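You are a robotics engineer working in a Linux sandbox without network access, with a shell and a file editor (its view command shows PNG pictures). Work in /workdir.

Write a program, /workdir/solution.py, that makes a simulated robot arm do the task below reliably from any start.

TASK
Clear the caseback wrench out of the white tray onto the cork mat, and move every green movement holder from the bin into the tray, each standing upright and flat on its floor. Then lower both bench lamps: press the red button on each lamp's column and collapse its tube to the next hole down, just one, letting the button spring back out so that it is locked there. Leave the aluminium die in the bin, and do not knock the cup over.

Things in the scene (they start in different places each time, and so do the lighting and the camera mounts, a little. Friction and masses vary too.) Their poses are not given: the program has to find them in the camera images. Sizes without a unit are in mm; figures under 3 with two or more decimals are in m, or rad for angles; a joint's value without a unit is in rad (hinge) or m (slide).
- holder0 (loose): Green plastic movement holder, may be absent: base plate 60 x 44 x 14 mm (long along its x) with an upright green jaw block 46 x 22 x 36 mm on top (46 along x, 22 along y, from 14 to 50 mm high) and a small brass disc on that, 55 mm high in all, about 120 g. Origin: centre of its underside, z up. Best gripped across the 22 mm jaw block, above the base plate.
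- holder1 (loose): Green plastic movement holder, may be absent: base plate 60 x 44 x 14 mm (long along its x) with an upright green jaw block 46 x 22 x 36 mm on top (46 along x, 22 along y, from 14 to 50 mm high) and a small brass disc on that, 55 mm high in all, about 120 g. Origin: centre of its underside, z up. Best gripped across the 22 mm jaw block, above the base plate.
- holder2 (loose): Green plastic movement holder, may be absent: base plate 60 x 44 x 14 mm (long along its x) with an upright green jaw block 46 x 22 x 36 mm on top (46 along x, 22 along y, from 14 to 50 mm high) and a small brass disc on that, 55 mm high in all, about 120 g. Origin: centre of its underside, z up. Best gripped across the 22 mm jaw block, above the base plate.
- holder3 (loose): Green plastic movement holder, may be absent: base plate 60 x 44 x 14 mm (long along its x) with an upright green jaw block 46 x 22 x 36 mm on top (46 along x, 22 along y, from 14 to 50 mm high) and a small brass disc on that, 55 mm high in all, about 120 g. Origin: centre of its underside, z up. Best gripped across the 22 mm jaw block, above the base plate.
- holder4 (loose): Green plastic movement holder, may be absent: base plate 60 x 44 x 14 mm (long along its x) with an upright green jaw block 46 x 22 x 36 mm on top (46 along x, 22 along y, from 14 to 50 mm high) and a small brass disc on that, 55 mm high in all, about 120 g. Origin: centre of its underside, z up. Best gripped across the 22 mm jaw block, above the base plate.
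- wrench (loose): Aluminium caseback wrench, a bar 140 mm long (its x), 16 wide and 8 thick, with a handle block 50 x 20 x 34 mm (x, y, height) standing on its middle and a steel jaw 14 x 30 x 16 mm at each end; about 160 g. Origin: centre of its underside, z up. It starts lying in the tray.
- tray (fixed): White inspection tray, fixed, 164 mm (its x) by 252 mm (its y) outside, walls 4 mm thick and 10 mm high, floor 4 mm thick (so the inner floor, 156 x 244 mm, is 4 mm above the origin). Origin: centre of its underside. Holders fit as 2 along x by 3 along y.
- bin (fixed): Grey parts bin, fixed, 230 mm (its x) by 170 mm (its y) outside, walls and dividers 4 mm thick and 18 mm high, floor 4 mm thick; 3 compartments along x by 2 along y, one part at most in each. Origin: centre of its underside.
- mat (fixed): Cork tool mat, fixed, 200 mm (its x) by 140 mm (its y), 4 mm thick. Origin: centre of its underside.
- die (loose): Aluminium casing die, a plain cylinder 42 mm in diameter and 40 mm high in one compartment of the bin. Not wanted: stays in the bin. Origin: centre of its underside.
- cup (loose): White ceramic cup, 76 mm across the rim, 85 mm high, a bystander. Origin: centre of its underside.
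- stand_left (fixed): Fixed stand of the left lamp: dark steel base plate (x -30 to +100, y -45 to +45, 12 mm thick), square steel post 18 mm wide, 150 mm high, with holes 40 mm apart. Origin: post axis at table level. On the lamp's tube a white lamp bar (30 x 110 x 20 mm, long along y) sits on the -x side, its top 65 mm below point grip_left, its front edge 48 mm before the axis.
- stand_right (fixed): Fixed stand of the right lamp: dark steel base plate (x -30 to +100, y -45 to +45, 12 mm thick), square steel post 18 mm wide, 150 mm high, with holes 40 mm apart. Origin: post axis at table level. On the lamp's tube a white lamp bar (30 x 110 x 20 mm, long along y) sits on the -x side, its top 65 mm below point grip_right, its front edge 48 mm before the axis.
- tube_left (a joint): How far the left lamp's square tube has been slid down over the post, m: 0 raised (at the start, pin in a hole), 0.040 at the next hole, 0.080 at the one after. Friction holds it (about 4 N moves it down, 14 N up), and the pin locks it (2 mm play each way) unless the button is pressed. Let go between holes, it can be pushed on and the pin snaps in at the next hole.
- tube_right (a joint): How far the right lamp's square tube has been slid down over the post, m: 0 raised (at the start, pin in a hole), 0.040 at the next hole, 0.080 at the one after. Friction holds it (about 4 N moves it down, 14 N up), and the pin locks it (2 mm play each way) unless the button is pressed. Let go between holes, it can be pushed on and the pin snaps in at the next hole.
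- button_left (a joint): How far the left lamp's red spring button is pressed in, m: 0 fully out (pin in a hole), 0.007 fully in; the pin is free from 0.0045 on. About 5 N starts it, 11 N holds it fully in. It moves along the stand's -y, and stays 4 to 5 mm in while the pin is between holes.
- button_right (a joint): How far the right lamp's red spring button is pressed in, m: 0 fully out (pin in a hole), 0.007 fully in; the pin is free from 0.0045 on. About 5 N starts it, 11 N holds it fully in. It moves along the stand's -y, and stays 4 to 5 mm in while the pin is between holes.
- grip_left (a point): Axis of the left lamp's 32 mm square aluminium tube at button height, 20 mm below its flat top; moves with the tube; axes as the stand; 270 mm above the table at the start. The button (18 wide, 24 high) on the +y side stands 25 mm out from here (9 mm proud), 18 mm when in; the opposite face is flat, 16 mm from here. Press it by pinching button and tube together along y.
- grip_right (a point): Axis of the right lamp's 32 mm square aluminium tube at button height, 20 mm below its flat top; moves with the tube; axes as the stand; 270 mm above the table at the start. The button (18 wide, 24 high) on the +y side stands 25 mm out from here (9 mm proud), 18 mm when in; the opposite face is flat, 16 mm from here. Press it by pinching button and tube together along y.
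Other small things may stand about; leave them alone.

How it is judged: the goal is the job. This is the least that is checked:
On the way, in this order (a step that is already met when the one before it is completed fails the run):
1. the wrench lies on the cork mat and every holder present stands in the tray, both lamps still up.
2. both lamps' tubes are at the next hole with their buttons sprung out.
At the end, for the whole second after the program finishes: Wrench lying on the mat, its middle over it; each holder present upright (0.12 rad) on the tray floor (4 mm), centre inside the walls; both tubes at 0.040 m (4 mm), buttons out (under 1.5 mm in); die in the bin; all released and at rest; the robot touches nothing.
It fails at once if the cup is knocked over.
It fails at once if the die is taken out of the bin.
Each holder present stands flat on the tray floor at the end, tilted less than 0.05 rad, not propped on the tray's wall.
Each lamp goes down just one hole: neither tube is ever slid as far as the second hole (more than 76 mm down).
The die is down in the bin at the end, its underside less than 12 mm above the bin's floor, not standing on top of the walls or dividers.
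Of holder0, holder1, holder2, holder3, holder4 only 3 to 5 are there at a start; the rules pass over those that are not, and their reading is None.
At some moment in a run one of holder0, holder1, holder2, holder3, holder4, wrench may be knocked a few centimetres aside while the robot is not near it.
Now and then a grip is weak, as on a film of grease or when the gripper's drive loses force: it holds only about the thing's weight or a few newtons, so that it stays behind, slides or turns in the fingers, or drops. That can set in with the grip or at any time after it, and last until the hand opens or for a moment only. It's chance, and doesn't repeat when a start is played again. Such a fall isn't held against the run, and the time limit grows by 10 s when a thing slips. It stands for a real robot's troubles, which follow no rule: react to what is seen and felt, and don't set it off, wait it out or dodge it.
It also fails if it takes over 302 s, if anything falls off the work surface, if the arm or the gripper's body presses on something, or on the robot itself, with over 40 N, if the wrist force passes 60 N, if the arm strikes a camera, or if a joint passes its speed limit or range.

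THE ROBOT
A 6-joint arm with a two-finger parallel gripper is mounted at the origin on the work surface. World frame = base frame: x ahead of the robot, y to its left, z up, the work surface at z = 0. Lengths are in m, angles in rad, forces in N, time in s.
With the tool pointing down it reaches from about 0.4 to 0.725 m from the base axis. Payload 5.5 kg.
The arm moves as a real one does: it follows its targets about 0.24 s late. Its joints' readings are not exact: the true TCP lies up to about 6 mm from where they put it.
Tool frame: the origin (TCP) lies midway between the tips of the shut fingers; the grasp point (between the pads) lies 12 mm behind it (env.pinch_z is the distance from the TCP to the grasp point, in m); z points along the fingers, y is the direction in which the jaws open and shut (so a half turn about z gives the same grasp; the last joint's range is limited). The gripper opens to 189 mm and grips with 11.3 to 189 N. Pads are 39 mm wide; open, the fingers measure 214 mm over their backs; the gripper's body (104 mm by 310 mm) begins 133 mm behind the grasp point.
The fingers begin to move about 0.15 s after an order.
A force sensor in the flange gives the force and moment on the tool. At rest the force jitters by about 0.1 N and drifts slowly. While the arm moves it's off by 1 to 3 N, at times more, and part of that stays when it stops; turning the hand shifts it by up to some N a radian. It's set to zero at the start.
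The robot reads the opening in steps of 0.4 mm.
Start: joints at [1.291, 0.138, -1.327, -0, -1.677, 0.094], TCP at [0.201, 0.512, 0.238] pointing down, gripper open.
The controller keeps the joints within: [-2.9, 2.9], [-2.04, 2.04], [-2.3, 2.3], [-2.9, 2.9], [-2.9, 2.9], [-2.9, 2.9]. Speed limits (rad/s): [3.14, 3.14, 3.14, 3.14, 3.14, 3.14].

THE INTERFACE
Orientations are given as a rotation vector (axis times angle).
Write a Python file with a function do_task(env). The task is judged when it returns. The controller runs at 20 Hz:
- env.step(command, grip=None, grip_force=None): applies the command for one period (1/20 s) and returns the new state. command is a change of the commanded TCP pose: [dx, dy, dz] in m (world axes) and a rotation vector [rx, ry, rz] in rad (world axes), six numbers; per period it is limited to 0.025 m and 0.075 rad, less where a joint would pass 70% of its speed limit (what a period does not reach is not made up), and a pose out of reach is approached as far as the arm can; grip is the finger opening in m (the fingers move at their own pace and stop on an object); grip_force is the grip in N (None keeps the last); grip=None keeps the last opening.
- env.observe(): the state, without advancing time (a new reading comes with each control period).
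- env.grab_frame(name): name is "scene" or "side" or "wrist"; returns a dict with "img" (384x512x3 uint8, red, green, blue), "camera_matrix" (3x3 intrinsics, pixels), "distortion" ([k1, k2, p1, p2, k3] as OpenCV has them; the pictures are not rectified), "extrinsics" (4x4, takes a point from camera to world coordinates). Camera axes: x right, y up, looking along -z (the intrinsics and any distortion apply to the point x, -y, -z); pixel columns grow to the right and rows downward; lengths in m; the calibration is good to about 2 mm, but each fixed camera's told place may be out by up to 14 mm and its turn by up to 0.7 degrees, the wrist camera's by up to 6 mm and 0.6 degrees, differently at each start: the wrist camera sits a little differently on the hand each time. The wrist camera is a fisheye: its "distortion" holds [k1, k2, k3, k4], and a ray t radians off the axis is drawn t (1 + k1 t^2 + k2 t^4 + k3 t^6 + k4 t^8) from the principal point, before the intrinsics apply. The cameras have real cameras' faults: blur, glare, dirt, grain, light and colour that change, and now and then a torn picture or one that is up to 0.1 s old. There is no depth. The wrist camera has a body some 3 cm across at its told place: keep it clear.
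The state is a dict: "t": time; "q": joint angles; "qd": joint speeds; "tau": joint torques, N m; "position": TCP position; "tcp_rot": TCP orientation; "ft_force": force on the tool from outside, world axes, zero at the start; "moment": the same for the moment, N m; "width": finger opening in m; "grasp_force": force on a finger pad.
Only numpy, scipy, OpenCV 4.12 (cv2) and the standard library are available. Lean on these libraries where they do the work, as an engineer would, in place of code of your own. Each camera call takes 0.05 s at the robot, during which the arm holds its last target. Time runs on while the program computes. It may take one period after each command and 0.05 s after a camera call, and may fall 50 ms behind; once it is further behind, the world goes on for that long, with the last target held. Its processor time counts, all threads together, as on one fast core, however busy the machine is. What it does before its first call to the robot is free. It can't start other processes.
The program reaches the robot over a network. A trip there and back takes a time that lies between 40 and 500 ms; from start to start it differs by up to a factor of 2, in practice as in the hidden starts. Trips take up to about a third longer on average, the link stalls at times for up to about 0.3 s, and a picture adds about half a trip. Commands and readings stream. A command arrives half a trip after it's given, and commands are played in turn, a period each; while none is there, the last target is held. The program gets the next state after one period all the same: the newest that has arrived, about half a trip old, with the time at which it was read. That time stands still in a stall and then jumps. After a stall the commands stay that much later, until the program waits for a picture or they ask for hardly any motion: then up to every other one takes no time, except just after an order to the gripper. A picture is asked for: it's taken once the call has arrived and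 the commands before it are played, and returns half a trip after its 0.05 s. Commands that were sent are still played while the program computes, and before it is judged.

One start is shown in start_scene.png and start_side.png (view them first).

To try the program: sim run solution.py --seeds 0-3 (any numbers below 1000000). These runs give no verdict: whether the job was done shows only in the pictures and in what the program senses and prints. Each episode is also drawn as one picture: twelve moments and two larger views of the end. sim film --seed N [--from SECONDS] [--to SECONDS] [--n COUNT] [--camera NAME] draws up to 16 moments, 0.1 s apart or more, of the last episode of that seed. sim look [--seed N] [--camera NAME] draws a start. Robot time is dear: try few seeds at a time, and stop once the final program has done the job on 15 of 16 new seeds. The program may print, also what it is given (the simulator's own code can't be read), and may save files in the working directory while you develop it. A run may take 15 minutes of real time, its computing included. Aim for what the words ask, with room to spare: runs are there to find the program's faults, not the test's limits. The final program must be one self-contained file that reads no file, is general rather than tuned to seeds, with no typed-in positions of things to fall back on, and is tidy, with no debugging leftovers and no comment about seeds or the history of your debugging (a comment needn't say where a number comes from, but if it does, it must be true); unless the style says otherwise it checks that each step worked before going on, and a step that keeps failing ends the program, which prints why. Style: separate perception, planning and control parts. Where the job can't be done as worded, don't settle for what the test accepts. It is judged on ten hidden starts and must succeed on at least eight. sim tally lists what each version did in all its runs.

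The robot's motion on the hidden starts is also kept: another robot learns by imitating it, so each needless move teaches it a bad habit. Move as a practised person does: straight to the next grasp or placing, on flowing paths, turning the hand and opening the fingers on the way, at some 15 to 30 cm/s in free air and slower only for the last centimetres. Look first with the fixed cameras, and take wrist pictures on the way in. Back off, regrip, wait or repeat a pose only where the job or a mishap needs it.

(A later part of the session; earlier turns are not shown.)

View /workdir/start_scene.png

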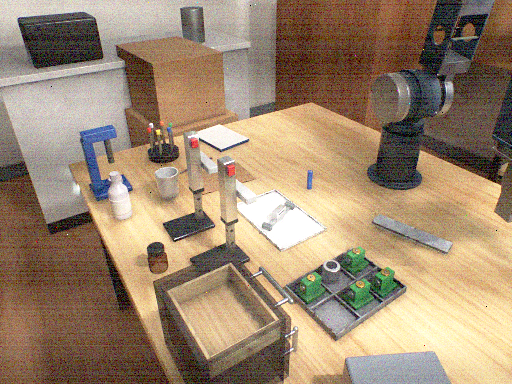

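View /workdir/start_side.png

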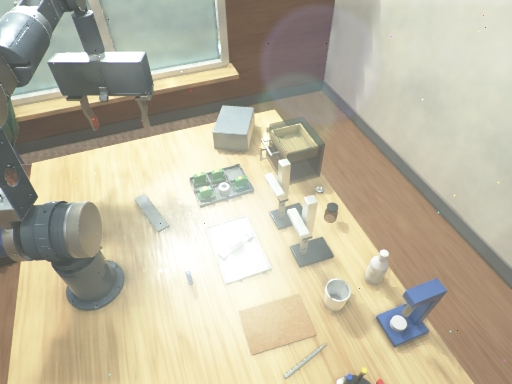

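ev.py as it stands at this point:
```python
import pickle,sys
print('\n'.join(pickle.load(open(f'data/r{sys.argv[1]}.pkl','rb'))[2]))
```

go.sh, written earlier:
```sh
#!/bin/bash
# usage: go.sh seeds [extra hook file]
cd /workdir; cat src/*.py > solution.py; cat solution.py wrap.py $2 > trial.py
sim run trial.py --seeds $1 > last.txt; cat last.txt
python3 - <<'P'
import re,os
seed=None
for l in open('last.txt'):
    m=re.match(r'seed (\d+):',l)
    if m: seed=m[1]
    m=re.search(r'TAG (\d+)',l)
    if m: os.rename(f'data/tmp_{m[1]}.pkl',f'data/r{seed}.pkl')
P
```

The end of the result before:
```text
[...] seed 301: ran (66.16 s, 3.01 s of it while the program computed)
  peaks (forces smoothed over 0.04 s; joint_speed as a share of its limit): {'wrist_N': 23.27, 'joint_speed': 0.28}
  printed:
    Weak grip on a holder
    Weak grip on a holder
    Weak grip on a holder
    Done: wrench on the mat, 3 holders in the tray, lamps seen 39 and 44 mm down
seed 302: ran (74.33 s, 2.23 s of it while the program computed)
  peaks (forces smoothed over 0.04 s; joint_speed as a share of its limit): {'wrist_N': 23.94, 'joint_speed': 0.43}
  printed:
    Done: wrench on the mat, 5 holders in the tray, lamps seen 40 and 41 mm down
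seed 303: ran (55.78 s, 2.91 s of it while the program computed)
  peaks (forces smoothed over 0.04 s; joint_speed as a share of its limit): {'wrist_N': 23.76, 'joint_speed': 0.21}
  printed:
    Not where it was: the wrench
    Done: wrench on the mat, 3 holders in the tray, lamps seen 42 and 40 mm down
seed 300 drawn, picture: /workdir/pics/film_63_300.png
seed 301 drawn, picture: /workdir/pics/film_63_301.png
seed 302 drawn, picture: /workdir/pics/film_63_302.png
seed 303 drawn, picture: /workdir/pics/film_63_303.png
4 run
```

```bash
cd /workdir && cat > ends.py <<'E'
import cv2,glob,sys,numpy as np,os
I=[]
for s in sys.argv[1:]:
    f=max(glob.glob(f'pics/film_*_{s}.png'),key=os.path.getmtime); im=cv2.imread(f)
    a=cv2.resize(im[675+140:675+400,600+200:600+470],None,fx=2,fy=2,interpolation=cv2.INTER_CUBIC)
    b=cv2.resize(im[450+65:450+195,900+90:900+215],None,fx=4,fy=4,interpolation=cv2.INTER_CUBIC)
    t=np.hstack([a,b]); cv2.putText(t,s,(5,30),0,1,(0,0,255),2); I.append(t)
I+=[I[0]*0]*(len(I)%2)
cv2.imwrite('pics/a.png',np.vstack([np.hstack(I[i:i+2]) for i in range(0,len(I),2)]))
E
sim run solution.py --seeds 304-307 | tee v2.txt; python3 ends.py 300 301 302 303 304 305 306 307
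```

View /workdir/pics/a.png

```text
seed 304: ran (69.84 s, 2.4 s of it while the program computed)
  peaks (forces smoothed over 0.04 s; joint_speed as a share of its limit): {'wrist_N': 24.24, 'joint_speed': 0.26}
  printed:
    Weak grip on a holder
    Done: wrench on the mat, 4 holders in the tray, lamps seen 40 and 41 mm down
seed 305: ran (53.58 s, 2.5 s of it while the program computed)
  peaks (forces smoothed over 0.04 s; joint_speed as a share of its limit): {'wrist_N': 27.53, 'joint_speed': 0.29}
  printed:
    Not where it was: a holder
    Done: wrench on the mat, 3 holders in the tray, lamps seen 42 and 41 mm down
seed 306: ran (73.71 s, 3.12 s of it while the program computed)
  peaks (forces smoothed over 0.04 s; joint_speed as a share of its limit): {'wrist_N': 22.58, 'joint_speed': 0.28}
  printed:
    Not where it was: a holder
    Not where it was: a holder
    Done: wrench on the mat, 5 holders in the tray, lamps seen 42 and 40 mm down
seed 307: ran (72.91 s, 2.88 s of it while the program computed)
  peaks (forces smoothed over 0.04 s; joint_speed as a share of its limit): {'wrist_N': 25.38, 'joint_speed': 0.4}
  printed:
    Done: wrench on the mat, 5 holders in the tray, lamps seen 41 and 39 mm down
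seed 304 drawn, picture: /workdir/pics/film_67_304.png
seed 305 drawn, picture: /workdir/pics/film_67_305.png
seed 306 drawn, picture: /workdir/pics/film_67_306.png
seed 307 drawn, picture: /workdir/pics/film_67_307.png
4 run
```

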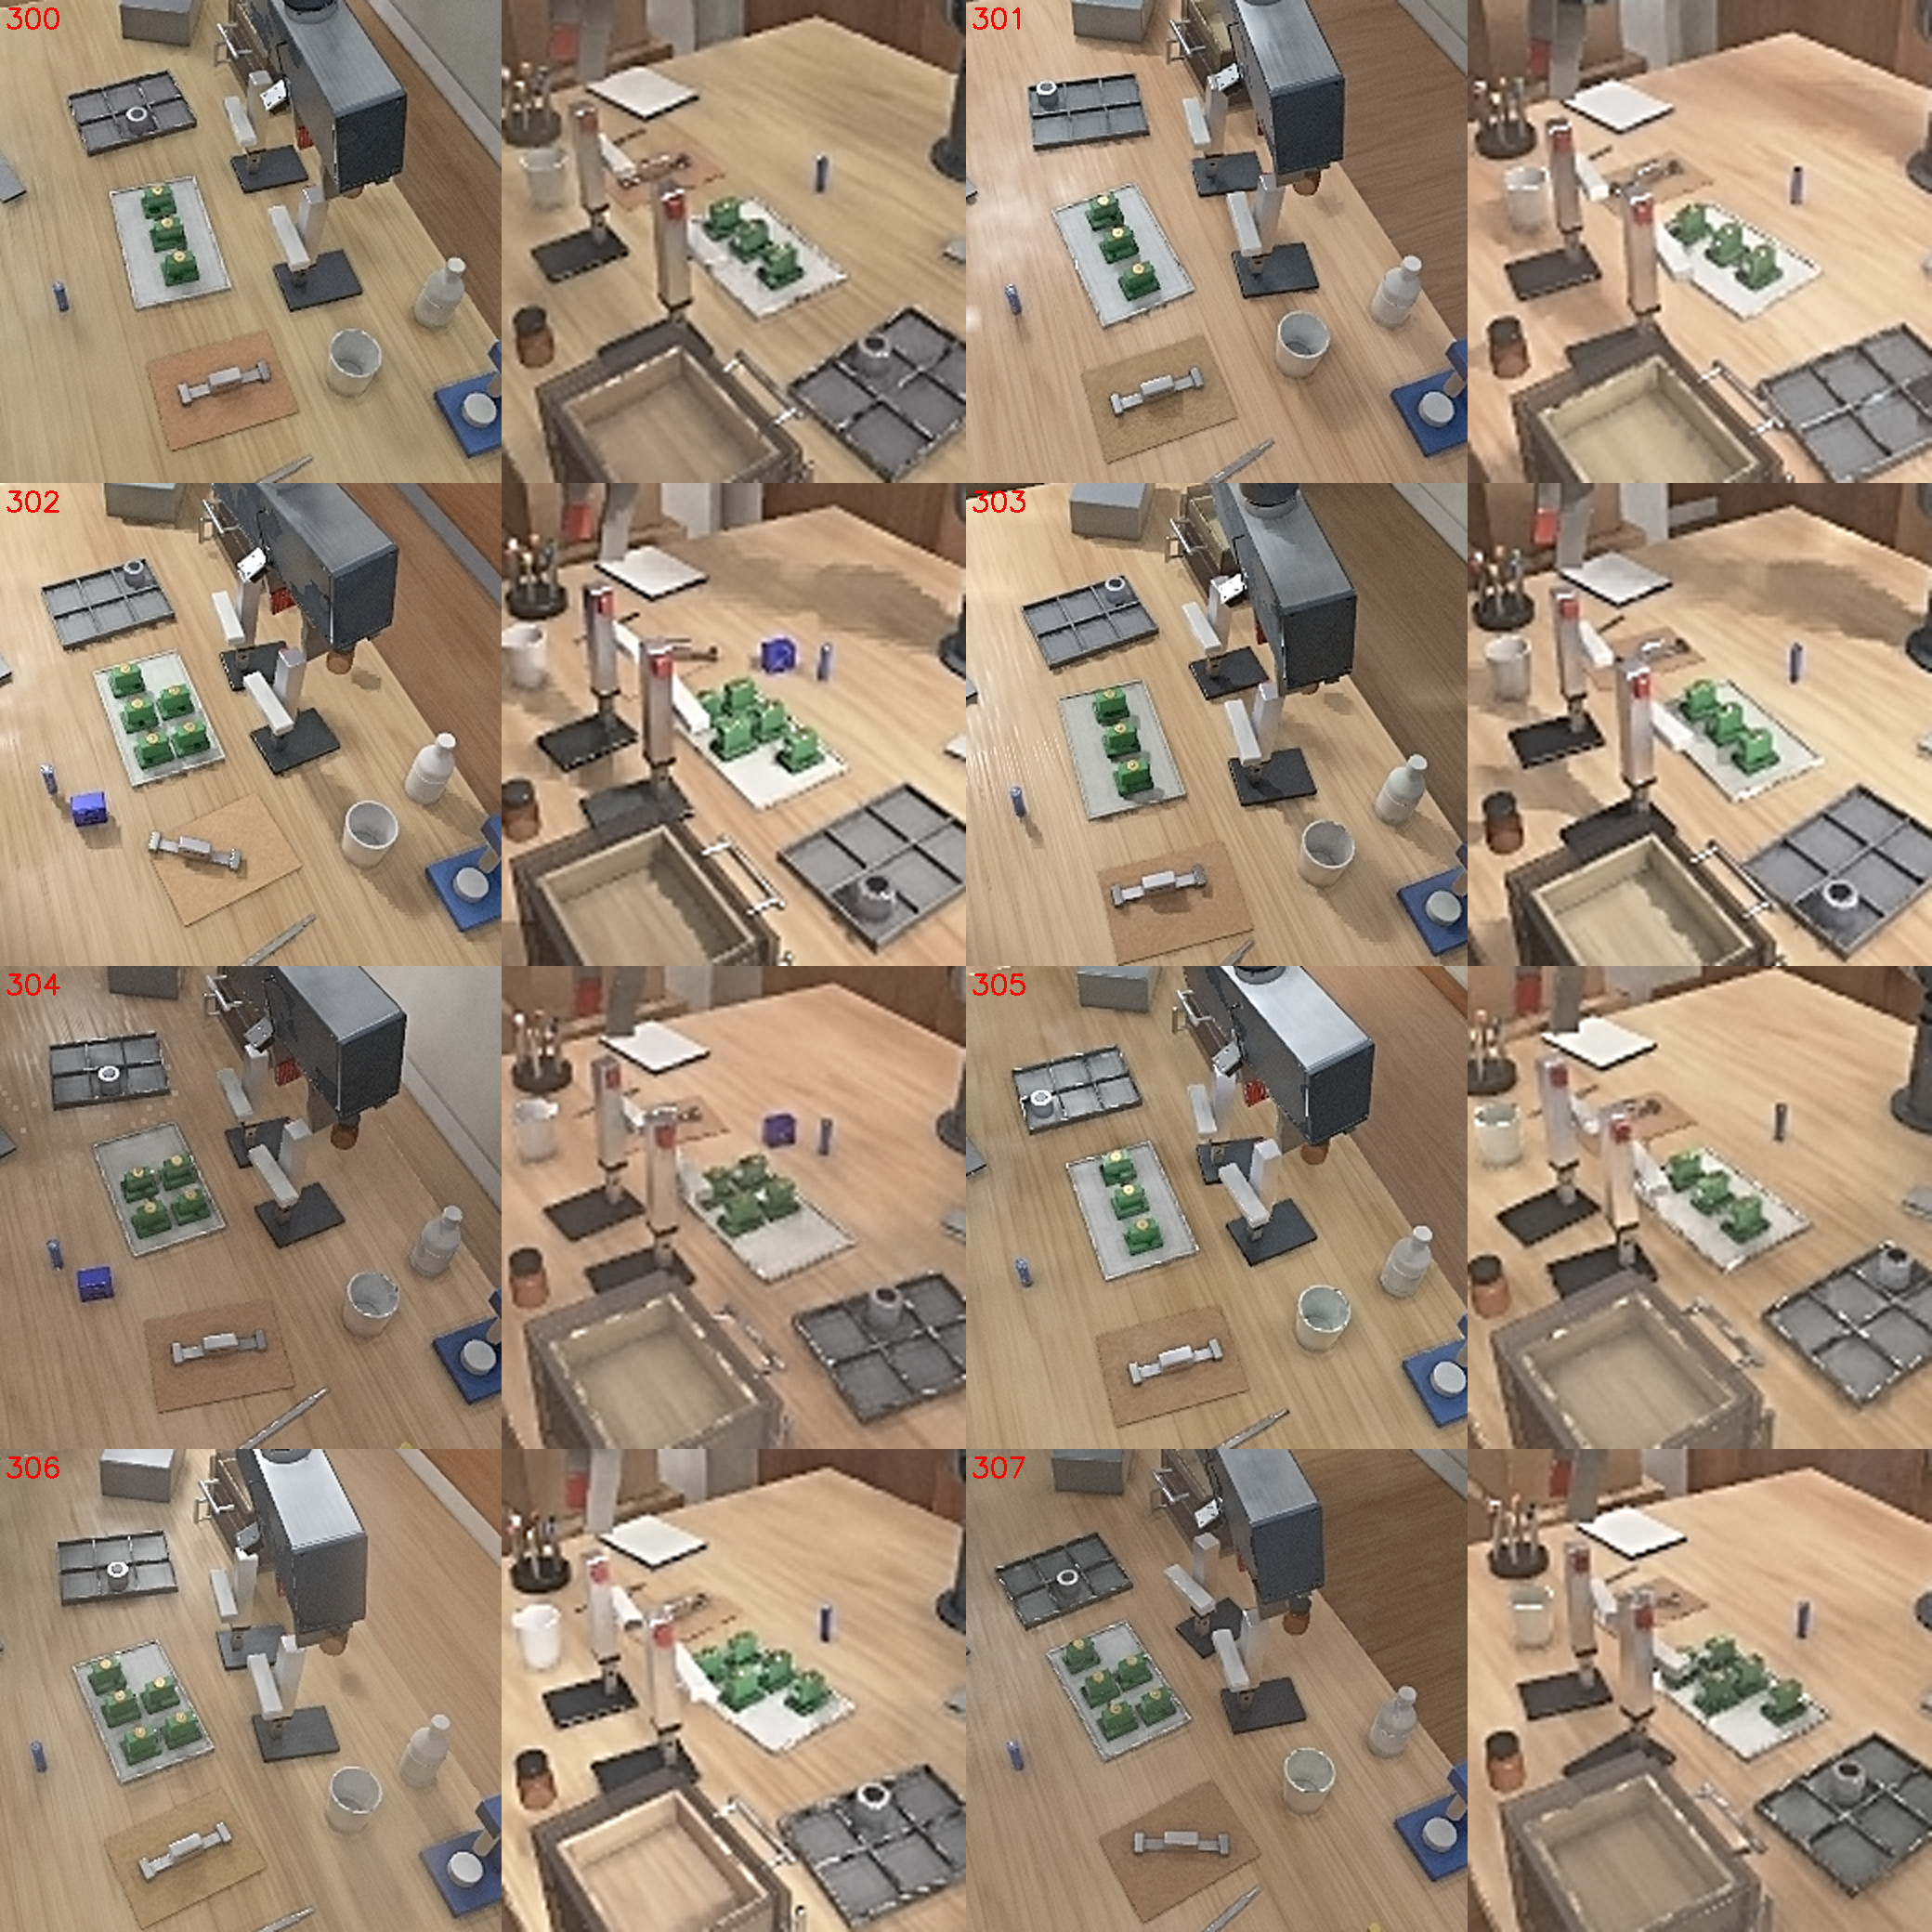

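```bash
cd /workdir && sim run solution.py --seeds 308-311 | tee v3.txt
```

```text
seed 308: ran (133.7 s, 13.22 s of it while the program computed)
  peaks (forces smoothed over 0.04 s; joint_speed as a share of its limit): {'wrist_N': 17.41, 'joint_speed': 0.49}
  printed:
    Not where it was: a holder, a holder
    Not where it was: a holder, a holder
    Could not grasp a holder
    Not where it was: a holder
    Could not grasp a holder
    Not where it was: a holder
    Could not grasp a holder
    Not where it was: a holder
    Could not grasp a holder
    Not where it was: a holder
    Could not grasp a holder
    Not where it was: a holder
    Could not grasp a holder
    Not where it was: a holder
    Could not grasp a holder
    Not where it was: a holder
    Could not grasp a holder
    Not where it was: a holder
    Could not grasp a holder
    Stopped: moving a holder has failed 9 times
seed 309: ran (51.86 s, 1.73 s of it while the program computed)
  peaks (forces smoothed over 0.04 s; joint_speed as a share of its limit): {'wrist_N': 23.17, 'joint_speed': 0.22}
  printed:
    Not where it was: a holder
    Done: wrench on the mat, 3 holders in the tray, lamps seen 39 and 40 mm down
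seed 310: ran (61.06 s, 2.45 s of it while the program computed)
  peaks (forces smoothed over 0.04 s; joint_speed as a share of its limit): {'wrist_N': 23.79, 'joint_speed': 0.21}
  printed:
    Done: wrench on the mat, 4 holders in the tray, lamps seen 41 and 40 mm down
seed 311: stopped at 13.17 s: the force at the wrist passed 60 N (13.17 s, 1.38 s of it while the program computed)
  peaks (forces smoothed over 0.04 s; joint_speed as a share of its limit): {'wrist_N': 60.81, 'joint_speed': 0.42}
seed 308 drawn, picture: /workdir/pics/film_71_308.png
seed 309 drawn, picture: /workdir/pics/film_71_309.png
seed 310 drawn, picture: /workdir/pics/film_71_310.png
seed 311 drawn, picture: /workdir/pics/film_71_311.png
4 run
```

View /workdir/pics/film_71_308.png

View /workdir/pics/film_71_311.png

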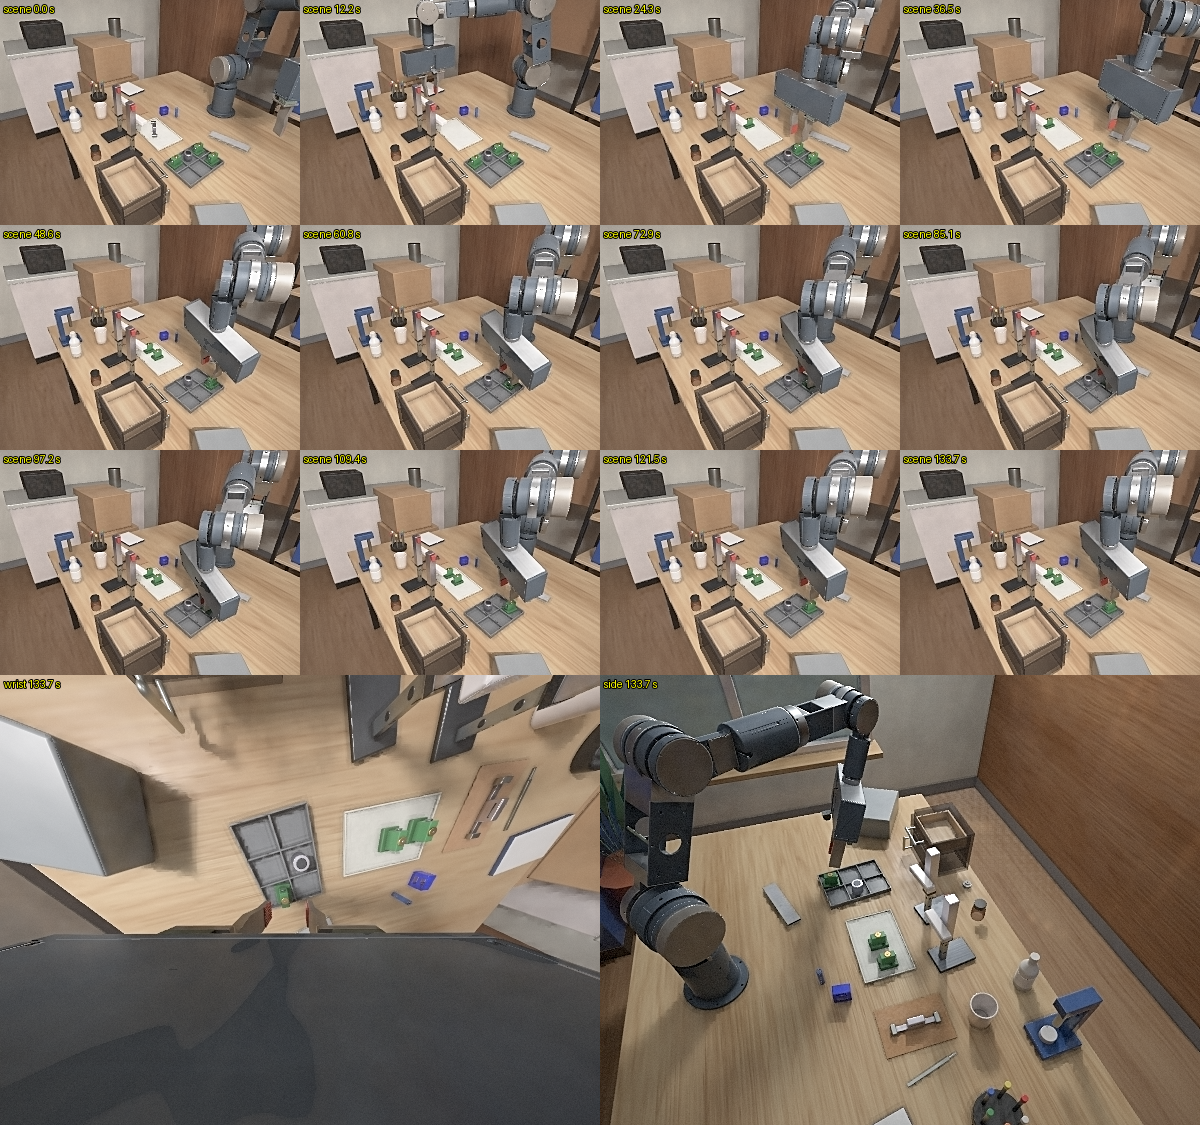

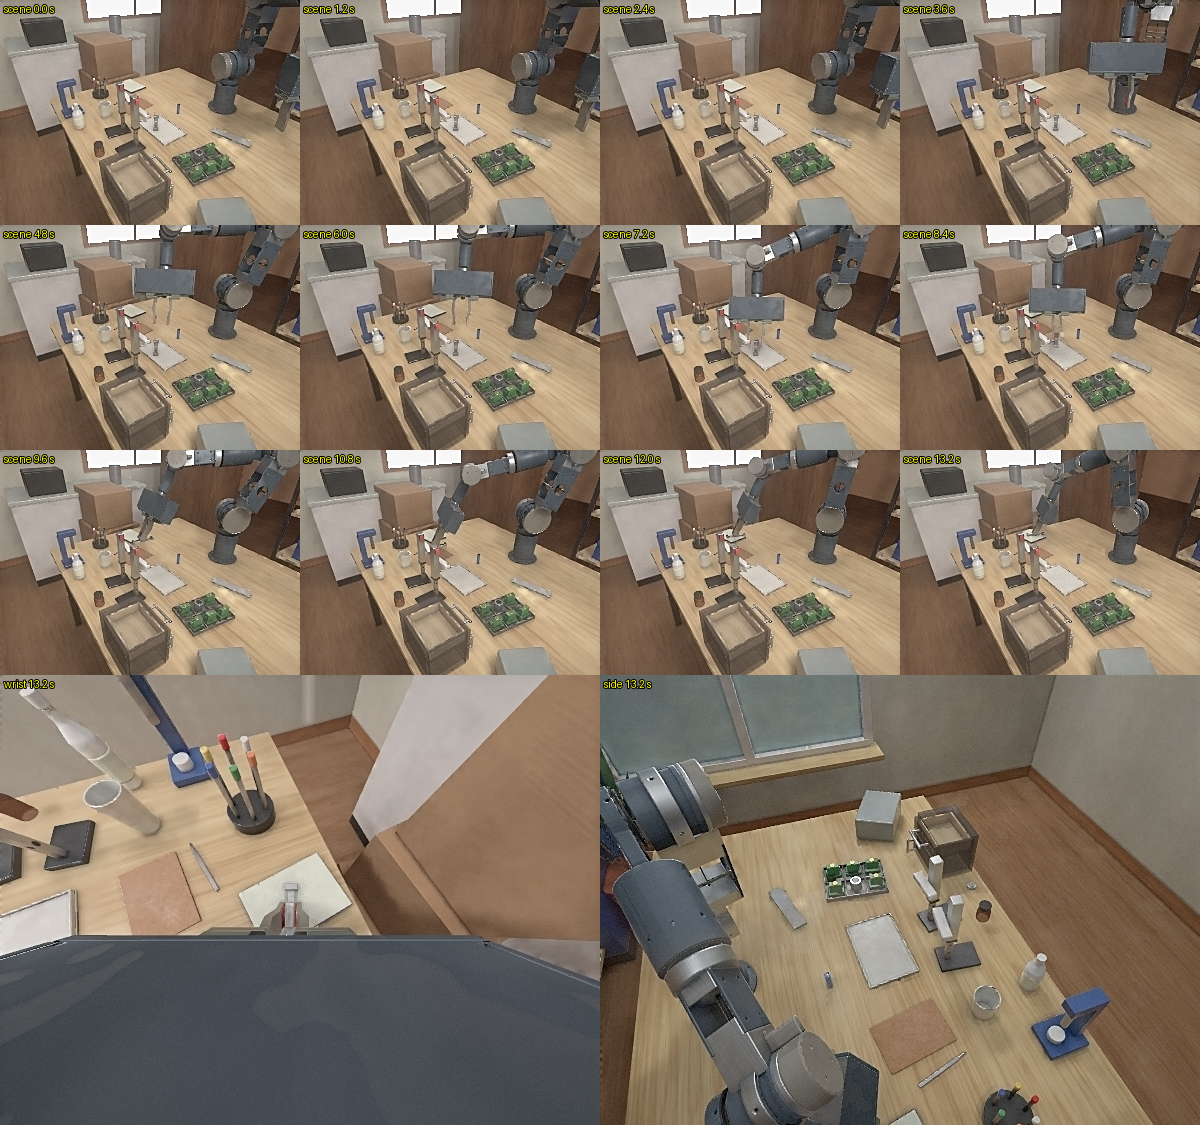

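```bash
cd /workdir && cat > hook_short.py <<'E'
def _hook(s,k):
    if s.e.observe()['t']>56: raise JobFailed('cut')
    return k
E
./go.sh 308,311 hook_short.py | grep -v peaks; python3 ev.py 308 | grep -vE "route|approach|placing" | cut -c1-420 | head -70; python3 ev.py 311 | cut -c1-330 | head -24
```

```text
seed 308: ran (57.54 s, 4.78 s of it while the program computed)
  printed:
    Not where it was: a holder
    Not where it was: a holder
    Could not grasp a holder
    Could not grasp a holder
    Not where it was: a holder
    Stopped: cut
    TAG 10525470 holders 3 picks 5 searches 5 halts 1
seed 311: ran (57.49 s, 2.84 s of it while the program computed)
  printed:
    Not where it was: a holder
    Stopped: cut
    TAG 10758966 holders 5 picks 6 searches 1 halts 0
seed 308 drawn, picture: /workdir/pics/film_73_308.png
seed 311 drawn, picture: /workdir/pics/film_73_311.png
2 run
start [L(699.5,52.5,0 y0.14 t0.00|0.37) L(674.5,-133.0,0 y0.11 t0.00|0.52) B(495.1,263.4,0 y0.06 t0.00|0.49) T(505.5,-20.0,0 y-0.01 t0.00|0.51) M(518.3,-307.0,0 y-0.03 t0.00|0.41) D(503.3,228.2,4 y0.02 t0.00|0.66) W(507.0,-46.3,4 y1.02 t0.00|0.34) H(428.1,218.7,4 y0.04 t0.00|0.00) H(420.6,302.5,4 y0.04 t0.00|0.00) H(574.0,225.6,4 y0.10 t0.00|0.00)]
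1.74 f2 Planner.transfer [W(507.0,-46.3,4 y1.02 t0.00|0.34) ] => ax0 [0.507, -0.046, 0.024, -0.55, 0.0, 0.0]->[0.518, -0.307, 0.024, -1.604, 0.0, 0.0]  cpu0.08
5.17 f3 Bench.anchor [] => True  cpu0.11
5.17 f3 Planner.transfer [W(508.7,-56.3,4 y1.02 t0.00|0.34) ] => ax0 [0.509, -0.056, 0.024, -0.55, 0.0, 0.0]->[0.52, -0.319, 0.024, -1.604, 0.0, 0.0]  cpu0.06
5.17 f3 Bench.sight_wrench [[]] => W(503.6,-54.9,4 y1.04 t0.00|0.42)  cpu0.02
5.21 f3 Planner.transfer [W(503.6,-54.9,4 y1.04 t0.00|0.34) ] => ax0 [0.504, -0.055, 0.024, -0.534, 0.0, 0.0]->[0.52, -0.319, 0.024, -1.604, 0.0, 0.0]  cpu0.06
7.22 f3 Arm.grasp [15.0000] => 0.0499  cpu0.02
7.22 f3 Job.pick [W(503.6,-54.9,4 y1.04 t0.00|0.34) ax0 [0.504, -0.055, 0.024, -0.534, 0.0, 0.0]->[0.52, -0.319, 0.024, -1.604, 0.0, 0.0]] => True  cpu0.08
9.91 f4 Bench.refine [M(519.9,-319.0,0 y-0.03 t0.00|0.41)  0.0240] => True [M(519.7,-321.8,0 y-0.03 t0.00|0.41)  0.0240] cpu0.06
11.29 f4 Job.place [W(503.6,-54.9,4 y1.04 t0.00|0.34) ax0 [0.504, -0.055, 0.024, -0.534, 0.0, 0.0]->[0.52, -0.319, 0.024, -1.604, 0.0, 0.0]] => None  cpu0.27
11.29 f4 Planner.transfer [H(576.2,219.6,4 y0.10 t0.00|0.00) ] => ax1 [0.577, 0.22, 0.031, 0.1, -0.08, -0.0]->[0.509, -0.108, 0.031, -0.01, -0.08, -0.0]  cpu0.06
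14.83 f5 Bench.sight_holder [H(429.2,211.4,4 y0.04 t0.00|0.00) []] => None  cpu0.02
14.83 f5 Bench.sight_holder [H(421.5,296.4,4 y0.04 t0.00|0.00) []] => None  cpu0.01
14.83 f5 Bench.sight_holder [H(576.2,219.6,4 y0.10 t0.00|0.00) []] => H(572.4,223.5,4 y0.16 t0.00|0.93)  cpu0.02
14.83 f5 Planner.transfer [H(572.4,223.5,4 y0.16 t0.00|0.00) ] => ax1 [0.573, 0.224, 0.031, 0.157, -0.08, 0.0]->[0.509, -0.108, 0.031, -0.01, -0.08, -0.0]  cpu0.06
16.38 f5 Arm.grasp [15.0000] => 0.0218  cpu0.02
16.38 f5 Job.pick [H(572.4,223.5,4 y0.16 t0.00|0.00) ax1 [0.573, 0.224, 0.031, 0.157, -0.08, 0.0]->[0.509, -0.108, 0.031, -0.01, -0.08, -0.0]] => True  cpu0.07
18.83 f6 Bench.refine [T(508.4,-31.7,0 y-0.01 t0.00|0.51)  0.0060] => True [T(506.3,-33.4,0 y0.02 t0.00|0.51)  0.0060] cpu0.05
20.23 f6 Job.place [H(572.4,223.5,4 y0.16 t0.00|0.00) ax1 [0.573, 0.224, 0.031, 0.157, -0.08, 0.0]->[0.509, -0.108, 0.031, -0.01, -0.08, -0.0]] => None  cpu0.22
20.23 f6 Planner.transfer [H(429.2,211.4,4 y0.04 t0.00|0.00) ] => ax1 [0.429, 0.211, 0.031, 0.042, 0.0, 0.0]->[0.506, -0.033, 0.031, 0.022, 0.0, 0.0]  cpu0.08
22.71 f7 Bench.sight_holder [H(429.2,211.4,4 y0.04 t0.00|0.00) []] => H(423.8,216.9,4 y0.06 t0.00|0.94)  cpu0.02
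22.71 f7 Bench.sight_holder [H(421.5,296.4,4 y0.04 t0.00|0.00) []] => H(417.7,306.3,4 y0.02 t0.00|0.91)  cpu0.02
22.71 f7 Bench.sight_holder [H(507.9,-109.4,4 y0.02 t0.00|0.00) []] => H(507.2,-108.3,4 y-0.00 t0.00|0.93)  cpu0.01
23.96 f10 Bench.search [H(421.5,296.4,4 y0.04 t0.00|0.00) [  ]] => None [H(431.2,281.2,22 y-2.61 t0.76|0.75) [  ]] cpu1.12
23.96 f10 Planner.transfer [H(423.8,216.9,4 y0.06 t0.00|0.00) ] => ax1 [0.424, 0.217, 0.031, 0.057, 0.0, 0.0]->[0.506, -0.033, 0.031, 0.022, 0.0, 0.0]  cpu0.09
25.42 f10 Arm.grasp [15.0000] => 0.0218  cpu0.02
25.42 f10 Job.pick [H(423.8,216.9,4 y0.06 t0.00|0.00) ax1 [0.424, 0.217, 0.031, 0.057, 0.0, 0.0]->[0.506, -0.033, 0.031, 0.022, 0.0, 0.0]] => True  cpu0.07
27.65 f11 Bench.refine [T(506.3,-33.4,0 y0.02 t0.00|0.51)  0.0060] => True [T(503.6,-30.0,0 y-0.00 t0.00|0.51)  0.0060] cpu0.05
27.65 f11 Bench.sight_holder [H(507.9,-109.4,4 y0.02 t0.00|0.00) []] => H(508.8,-109.0,4 y0.01 t0.00|0.88)  cpu0.02
29.04 f11 Job.place [H(423.8,216.9,4 y0.06 t0.00|0.00) ax1 [0.424, 0.217, 0.031, 0.057, 0.0, 0.0]->[0.506, -0.033, 0.031, 0.022, 0.0, 0.0]] => None  cpu0.24
29.48 f11 Planner.transfer [H(431.2,281.2,22 y-2.61 t0.76|0.75) ] => ax0 [0.419, 0.299, 0.039, -1.086, -0.448, 0.099]->[0.36, 0.09, 0.028, -0.003, 0.305, -0.0]  cpu0.81
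32.05 f12 Bench.sight_holder [H(503.6,-30.0,4 y-0.00 t0.00|0.00) []] => H(500.3,-29.5,4 y-0.00 t0.00|0.91)  cpu0.02
32.05 f12 Bench.sight_holder [H(431.2,281.2,22 y-2.61 t0.76|0.75) []] => H(414.8,297.0,22 y3.13 t0.76|0.56)  cpu0.04
32.05 f12 Bench.sight_holder [H(508.8,-109.0,4 y0.01 t0.00|0.00) []] => H(506.8,-109.1,4 y-0.03 t0.00|0.91)  cpu0.01
33.34 f15 Bench.search [H(431.2,281.2,22 y-2.61 t0.76|0.75) [  ]] => None [H(417.4,279.2,36 y3.03 t1.63|0.63) [  ]] cpu0.93
33.41 f15 Planner.transfer [H(417.4,279.2,36 y3.03 t1.63|0.63) ] => ax2 [0.411, 0.288, 0.051, -0.123, -0.08, -0.055]->[0.363, 0.022, 0.041, 0.007, 0.259, -0.289]  cpu0.14
38.01 f15 Arm.halt [] => None  cpu0.00
41.33 f18 Bench.search [H(417.4,279.2,36 y3.03 t1.63|0.63) [  ]] => None [H(417.1,300.3,60 y-3.13 t2.68|0.68) [  ]] cpu1.01
41.33 f18 Job.pick [H(417.4,279.2,36 y3.03 t1.63|0.63) ax2 [0.411, 0.288, 0.051, -0.123, -0.08, -0.055]->[0.363, 0.022, 0.041, 0.007, 0.259, -0.289]] => False  cpu1.28
41.38 f18 Planner.transfer [H(417.1,300.3,60 y-3.13 t2.68|0.68) ] => ax1 [0.438, 0.294, 0.041, -0.119, 0.146, -0.231]->[0.366, 0.082, 0.041, -1.327, -0.734, -0.0]  cpu0.09
42.42 f19 Bench.sight_holder [H(503.6,-30.0,4 y-0.00 t0.00|0.00) []] => H(501.3,-29.2,4 y0.00 t0.00|0.93)  cpu0.02
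42.42 f19 Bench.sight_holder [H(417.1,300.3,60 y-3.13 t2.68|0.68) []] => H(418.3,304.3,60 y-3.13 t2.68|0.48)  cpu0.02
42.42 f19 Bench.sight_holder [H(508.8,-109.0,4 y0.01 t0.00|0.00) []] => H(507.0,-110.2,4 y0.06 t0.00|0.91)  cpu0.01
42.48 f19 Planner.transfer [H(418.3,304.3,60 y-3.13 t2.68|0.68) ] => ax1 [0.439, 0.298, 0.041, -0.119, 0.146, -0.231]->[0.366, 0.082, 0.041, -1.327, -0.734, 0.0]  cpu0.09
47.08 f19 Arm.grasp [15.0000] => 0.0246  cpu0.02
49.76 f22 Bench.search [H(418.3,304.3,60 y-3.13 t2.68|0.68) [  ]] => None [H(424.7,275.8,36 y3.09 t1.70|0.65) [  ]] cpu0.75
49.76 f22 Job.pick [H(418.3,304.3,60 y-3.13 t2.68|0.68) ax1 [0.439, 0.298, 0.041, -0.119, 0.146, -0.231]->[0.366, 0.082, 0.041, -1.327, -0.734, 0.0]] => False  cpu1.01
49.96 f22 Planner.transfer [H(424.7,275.8,36 y3.09 t1.70|0.65) ] => ax2 [0.421, 0.285, 0.047, -0.056, -0.297, -0.135]->[0.363, -0.038, 0.037, -0.082, 0.004, -0.279]  cpu0.36
51.08 f23 Bench.sight_holder [H(503.6,-30.0,4 y-0.00 t0.00|0.00) []] => H(501.3,-28.2,4 y-0.01 t0.00|0.91)  cpu0.02
51.08 f23 Bench.sight_holder [H(424.7,275.8,36 y3.09 t1.70|0.65) []] => H(415.4,282.3,36 y-3.11 t1.70|0.47)  cpu0.02
51.08 f23 Bench.sight_holder [H(508.8,-109.0,4 y0.01 t0.00|0.00) []] => H(507.2,-108.6,4 y0.03 t0.00|0.91)  cpu0.01
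52.47 f26 Bench.search [H(424.7,275.8,36 y3.09 t1.70|0.65) [  ]] => None [H(420.0,276.5,35 y3.03 t1.61|0.62) [  ]] cpu1.16
52.51 f26 Planner.transfer [H(420.0,276.5,35 y3.03 t1.61|0.62) ] => ax2 [0.415, 0.285, 0.051, -0.12, -0.15, -0.035]->[0.362, -0.037, 0.041, -0.129, 0.165, -0.283]  cpu0.10
end [L(702.7,48.4,0 y0.17 t0.00|0.37) L(675.2,-145.0,0 y0.09 t0.00|0.52) B(496.6,257.4,0 y0.06 t0.00|0.49) T(503.6,-30.0,0 y-0.00 t0.00|0.51) M(519.7,-321.8,0 y-0.03 t0.00|0.41) W(519.7,-321.8,4 y-0.03 t0.00|0.34) H(503.6,-30.0,4 y-0.00 t0.00|0.00) H(420.0,276.5,35 y3.03 t1.61|0.62) H(508.8,-109.0,4 y0.01 t0.00|0.00)]
start [L(679.9,29.9,0 y0.08 t0.00|0.44) L(668.5,-130.9,0 y-0.15 t0.00|0.60) B(483.7,302.4,0 y-0.12 t0.00|0.47) T(482.2,-22.2,0 y0.04 t0.00|0.62) M(477.4,-325.3,0 y0.13 t0.00|0.40) D(480.5,268.2,4 y-0.16 t0.00|0.88) W(485.4,-73.5,4 y0.95 t0.00|0.31) H(404.7,267.7,4 y-0.16 t0.00|0.00) H(416.6,360.6,4 y-0.08 t0.00|0.00) H(491.0,352
1.77 f2 Planner.transfer [W(485.4,-73.5,4 y0.95 t0.00|0.31) ] => ax1 [0.489, -0.069, 0.021, 0.946, -0.48, -0.0]->[0.483, -0.327, 0.021, -0.392, -0.48, 0.0]  cpu0.08
1.77 f2 Planner.route [  0.0600 0.2100] => [  ]  cpu0.01
5.17 f3 Bench.anchor [] => True  cpu0.17
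5.22 f3 Planner.transfer [W(493.3,-76.0,4 y0.95 t0.00|0.31) ] => ax1 [0.497, -0.071, 0.021, 0.946, -0.48, 0.0]->[0.49, -0.331, 0.021, -0.392, -0.48, 0.0]  cpu0.10
5.22 f3 Bench.sight_wrench [[]] => None  cpu0.00
5.22 f3 Planner.transfer [W(493.3,-76.0,4 y0.95 t0.00|0.31) ] => ax1 [0.497, -0.071, 0.021, 0.946, -0.48, 0.0]->[0.49, -0.331, 0.021, -0.392, -0.48, 0.0]  cpu0.07
5.26 f3 Planner.route [  0.0600 0.1580 None] => [    ]  cpu0.02
6.96 f3 Arm.approach [[    ] 0.0300] => True  cpu0.07
7.57 f3 Arm.grasp [15.0000] => 0.0199  cpu0.02
7.57 f3 Job.pick [W(493.3,-76.0,4 y0.95 t0.00|0.31) ax1 [0.497, -0.071, 0.021, 0.946, -0.48, 0.0]->[0.49, -0.331, 0.021, -0.392, -0.48, 0.0]] => True  cpu0.11
7.57 f3 Planner.route [  0.0200] => [    ]  cpu0.02
10.32 f4 Bench.refine [M(484.7,-328.5,0 y0.13 t0.00|0.40)  0.0240] => True [M(490.1,-332.0,0 y0.15 t0.00|0.40)  0.0240] cpu0.05
10.49 f4 Planner.placing [W(485.5,-327.7,83 y-0.39 t0.00|0.31) ax1 [0.497, -0.071, 0.021, 0.946, -0.48, 0.0]->[0.49, -0.331, 0.021, -0.392, -0.48, 0.0]] => None  cpu0.00
10.49 f4 Planner.route [  0.0200 0.0844 W(484.7,-328.5,79 y-0.39 t0.00|0.31)] => [    ]  cpu0.02
13.20 f4 Arm.approach [[    ] 0.0080] => True  cpu0.10
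13.54 f4 Job.place [W(493.3,-76.0,4 y0.95 t0.00|0.31) ax1 [0.497, -0.071, 0.021, 0.946, -0.48, 0.0]->[0.49, -0.331, 0.021, -0.392, -0.48, 0.0]] => None  cpu0.55
13.54 f4 Planner.transfer [W(493.3,-76.0,4 y0.95 t0.00|0.31) ] => ax0 [0.493, -0.076, 0.024, -0.625, 0.0, 0.0]->[0.49, -0.332, 0.024, -1.42, 0.0, 0.0]  cpu0.06
13.61 f4 Planner.route [  0.0419 0.0990] => [    ]  cpu0.03
16.43 f5 Bench.sight_wrench [[]] => W(491.2,-79.7,4 y0.94 t0.00|0.32)  cpu0.06
16.49 f5 Planner.transfer [W(493.3,-76.0,4 y0.95 t0.00|0.31) ] => ax0 [0.493, -0.076, 0.024, -0.625, 0.0, 0.0]->[0.49, -0.332, 0.024, -1.42, 0.0, 0.0]  cpu0.06
16.49 f5 Planner.route [  0.0780 0.0870 None] => [  ]  cpu0.01
17.40 f5 Arm.approach [[  ] 0.0300] => True  cpu0.04
17.90 f5 Arm.grasp [15.0000] => 0.0499  cpu0.03
```

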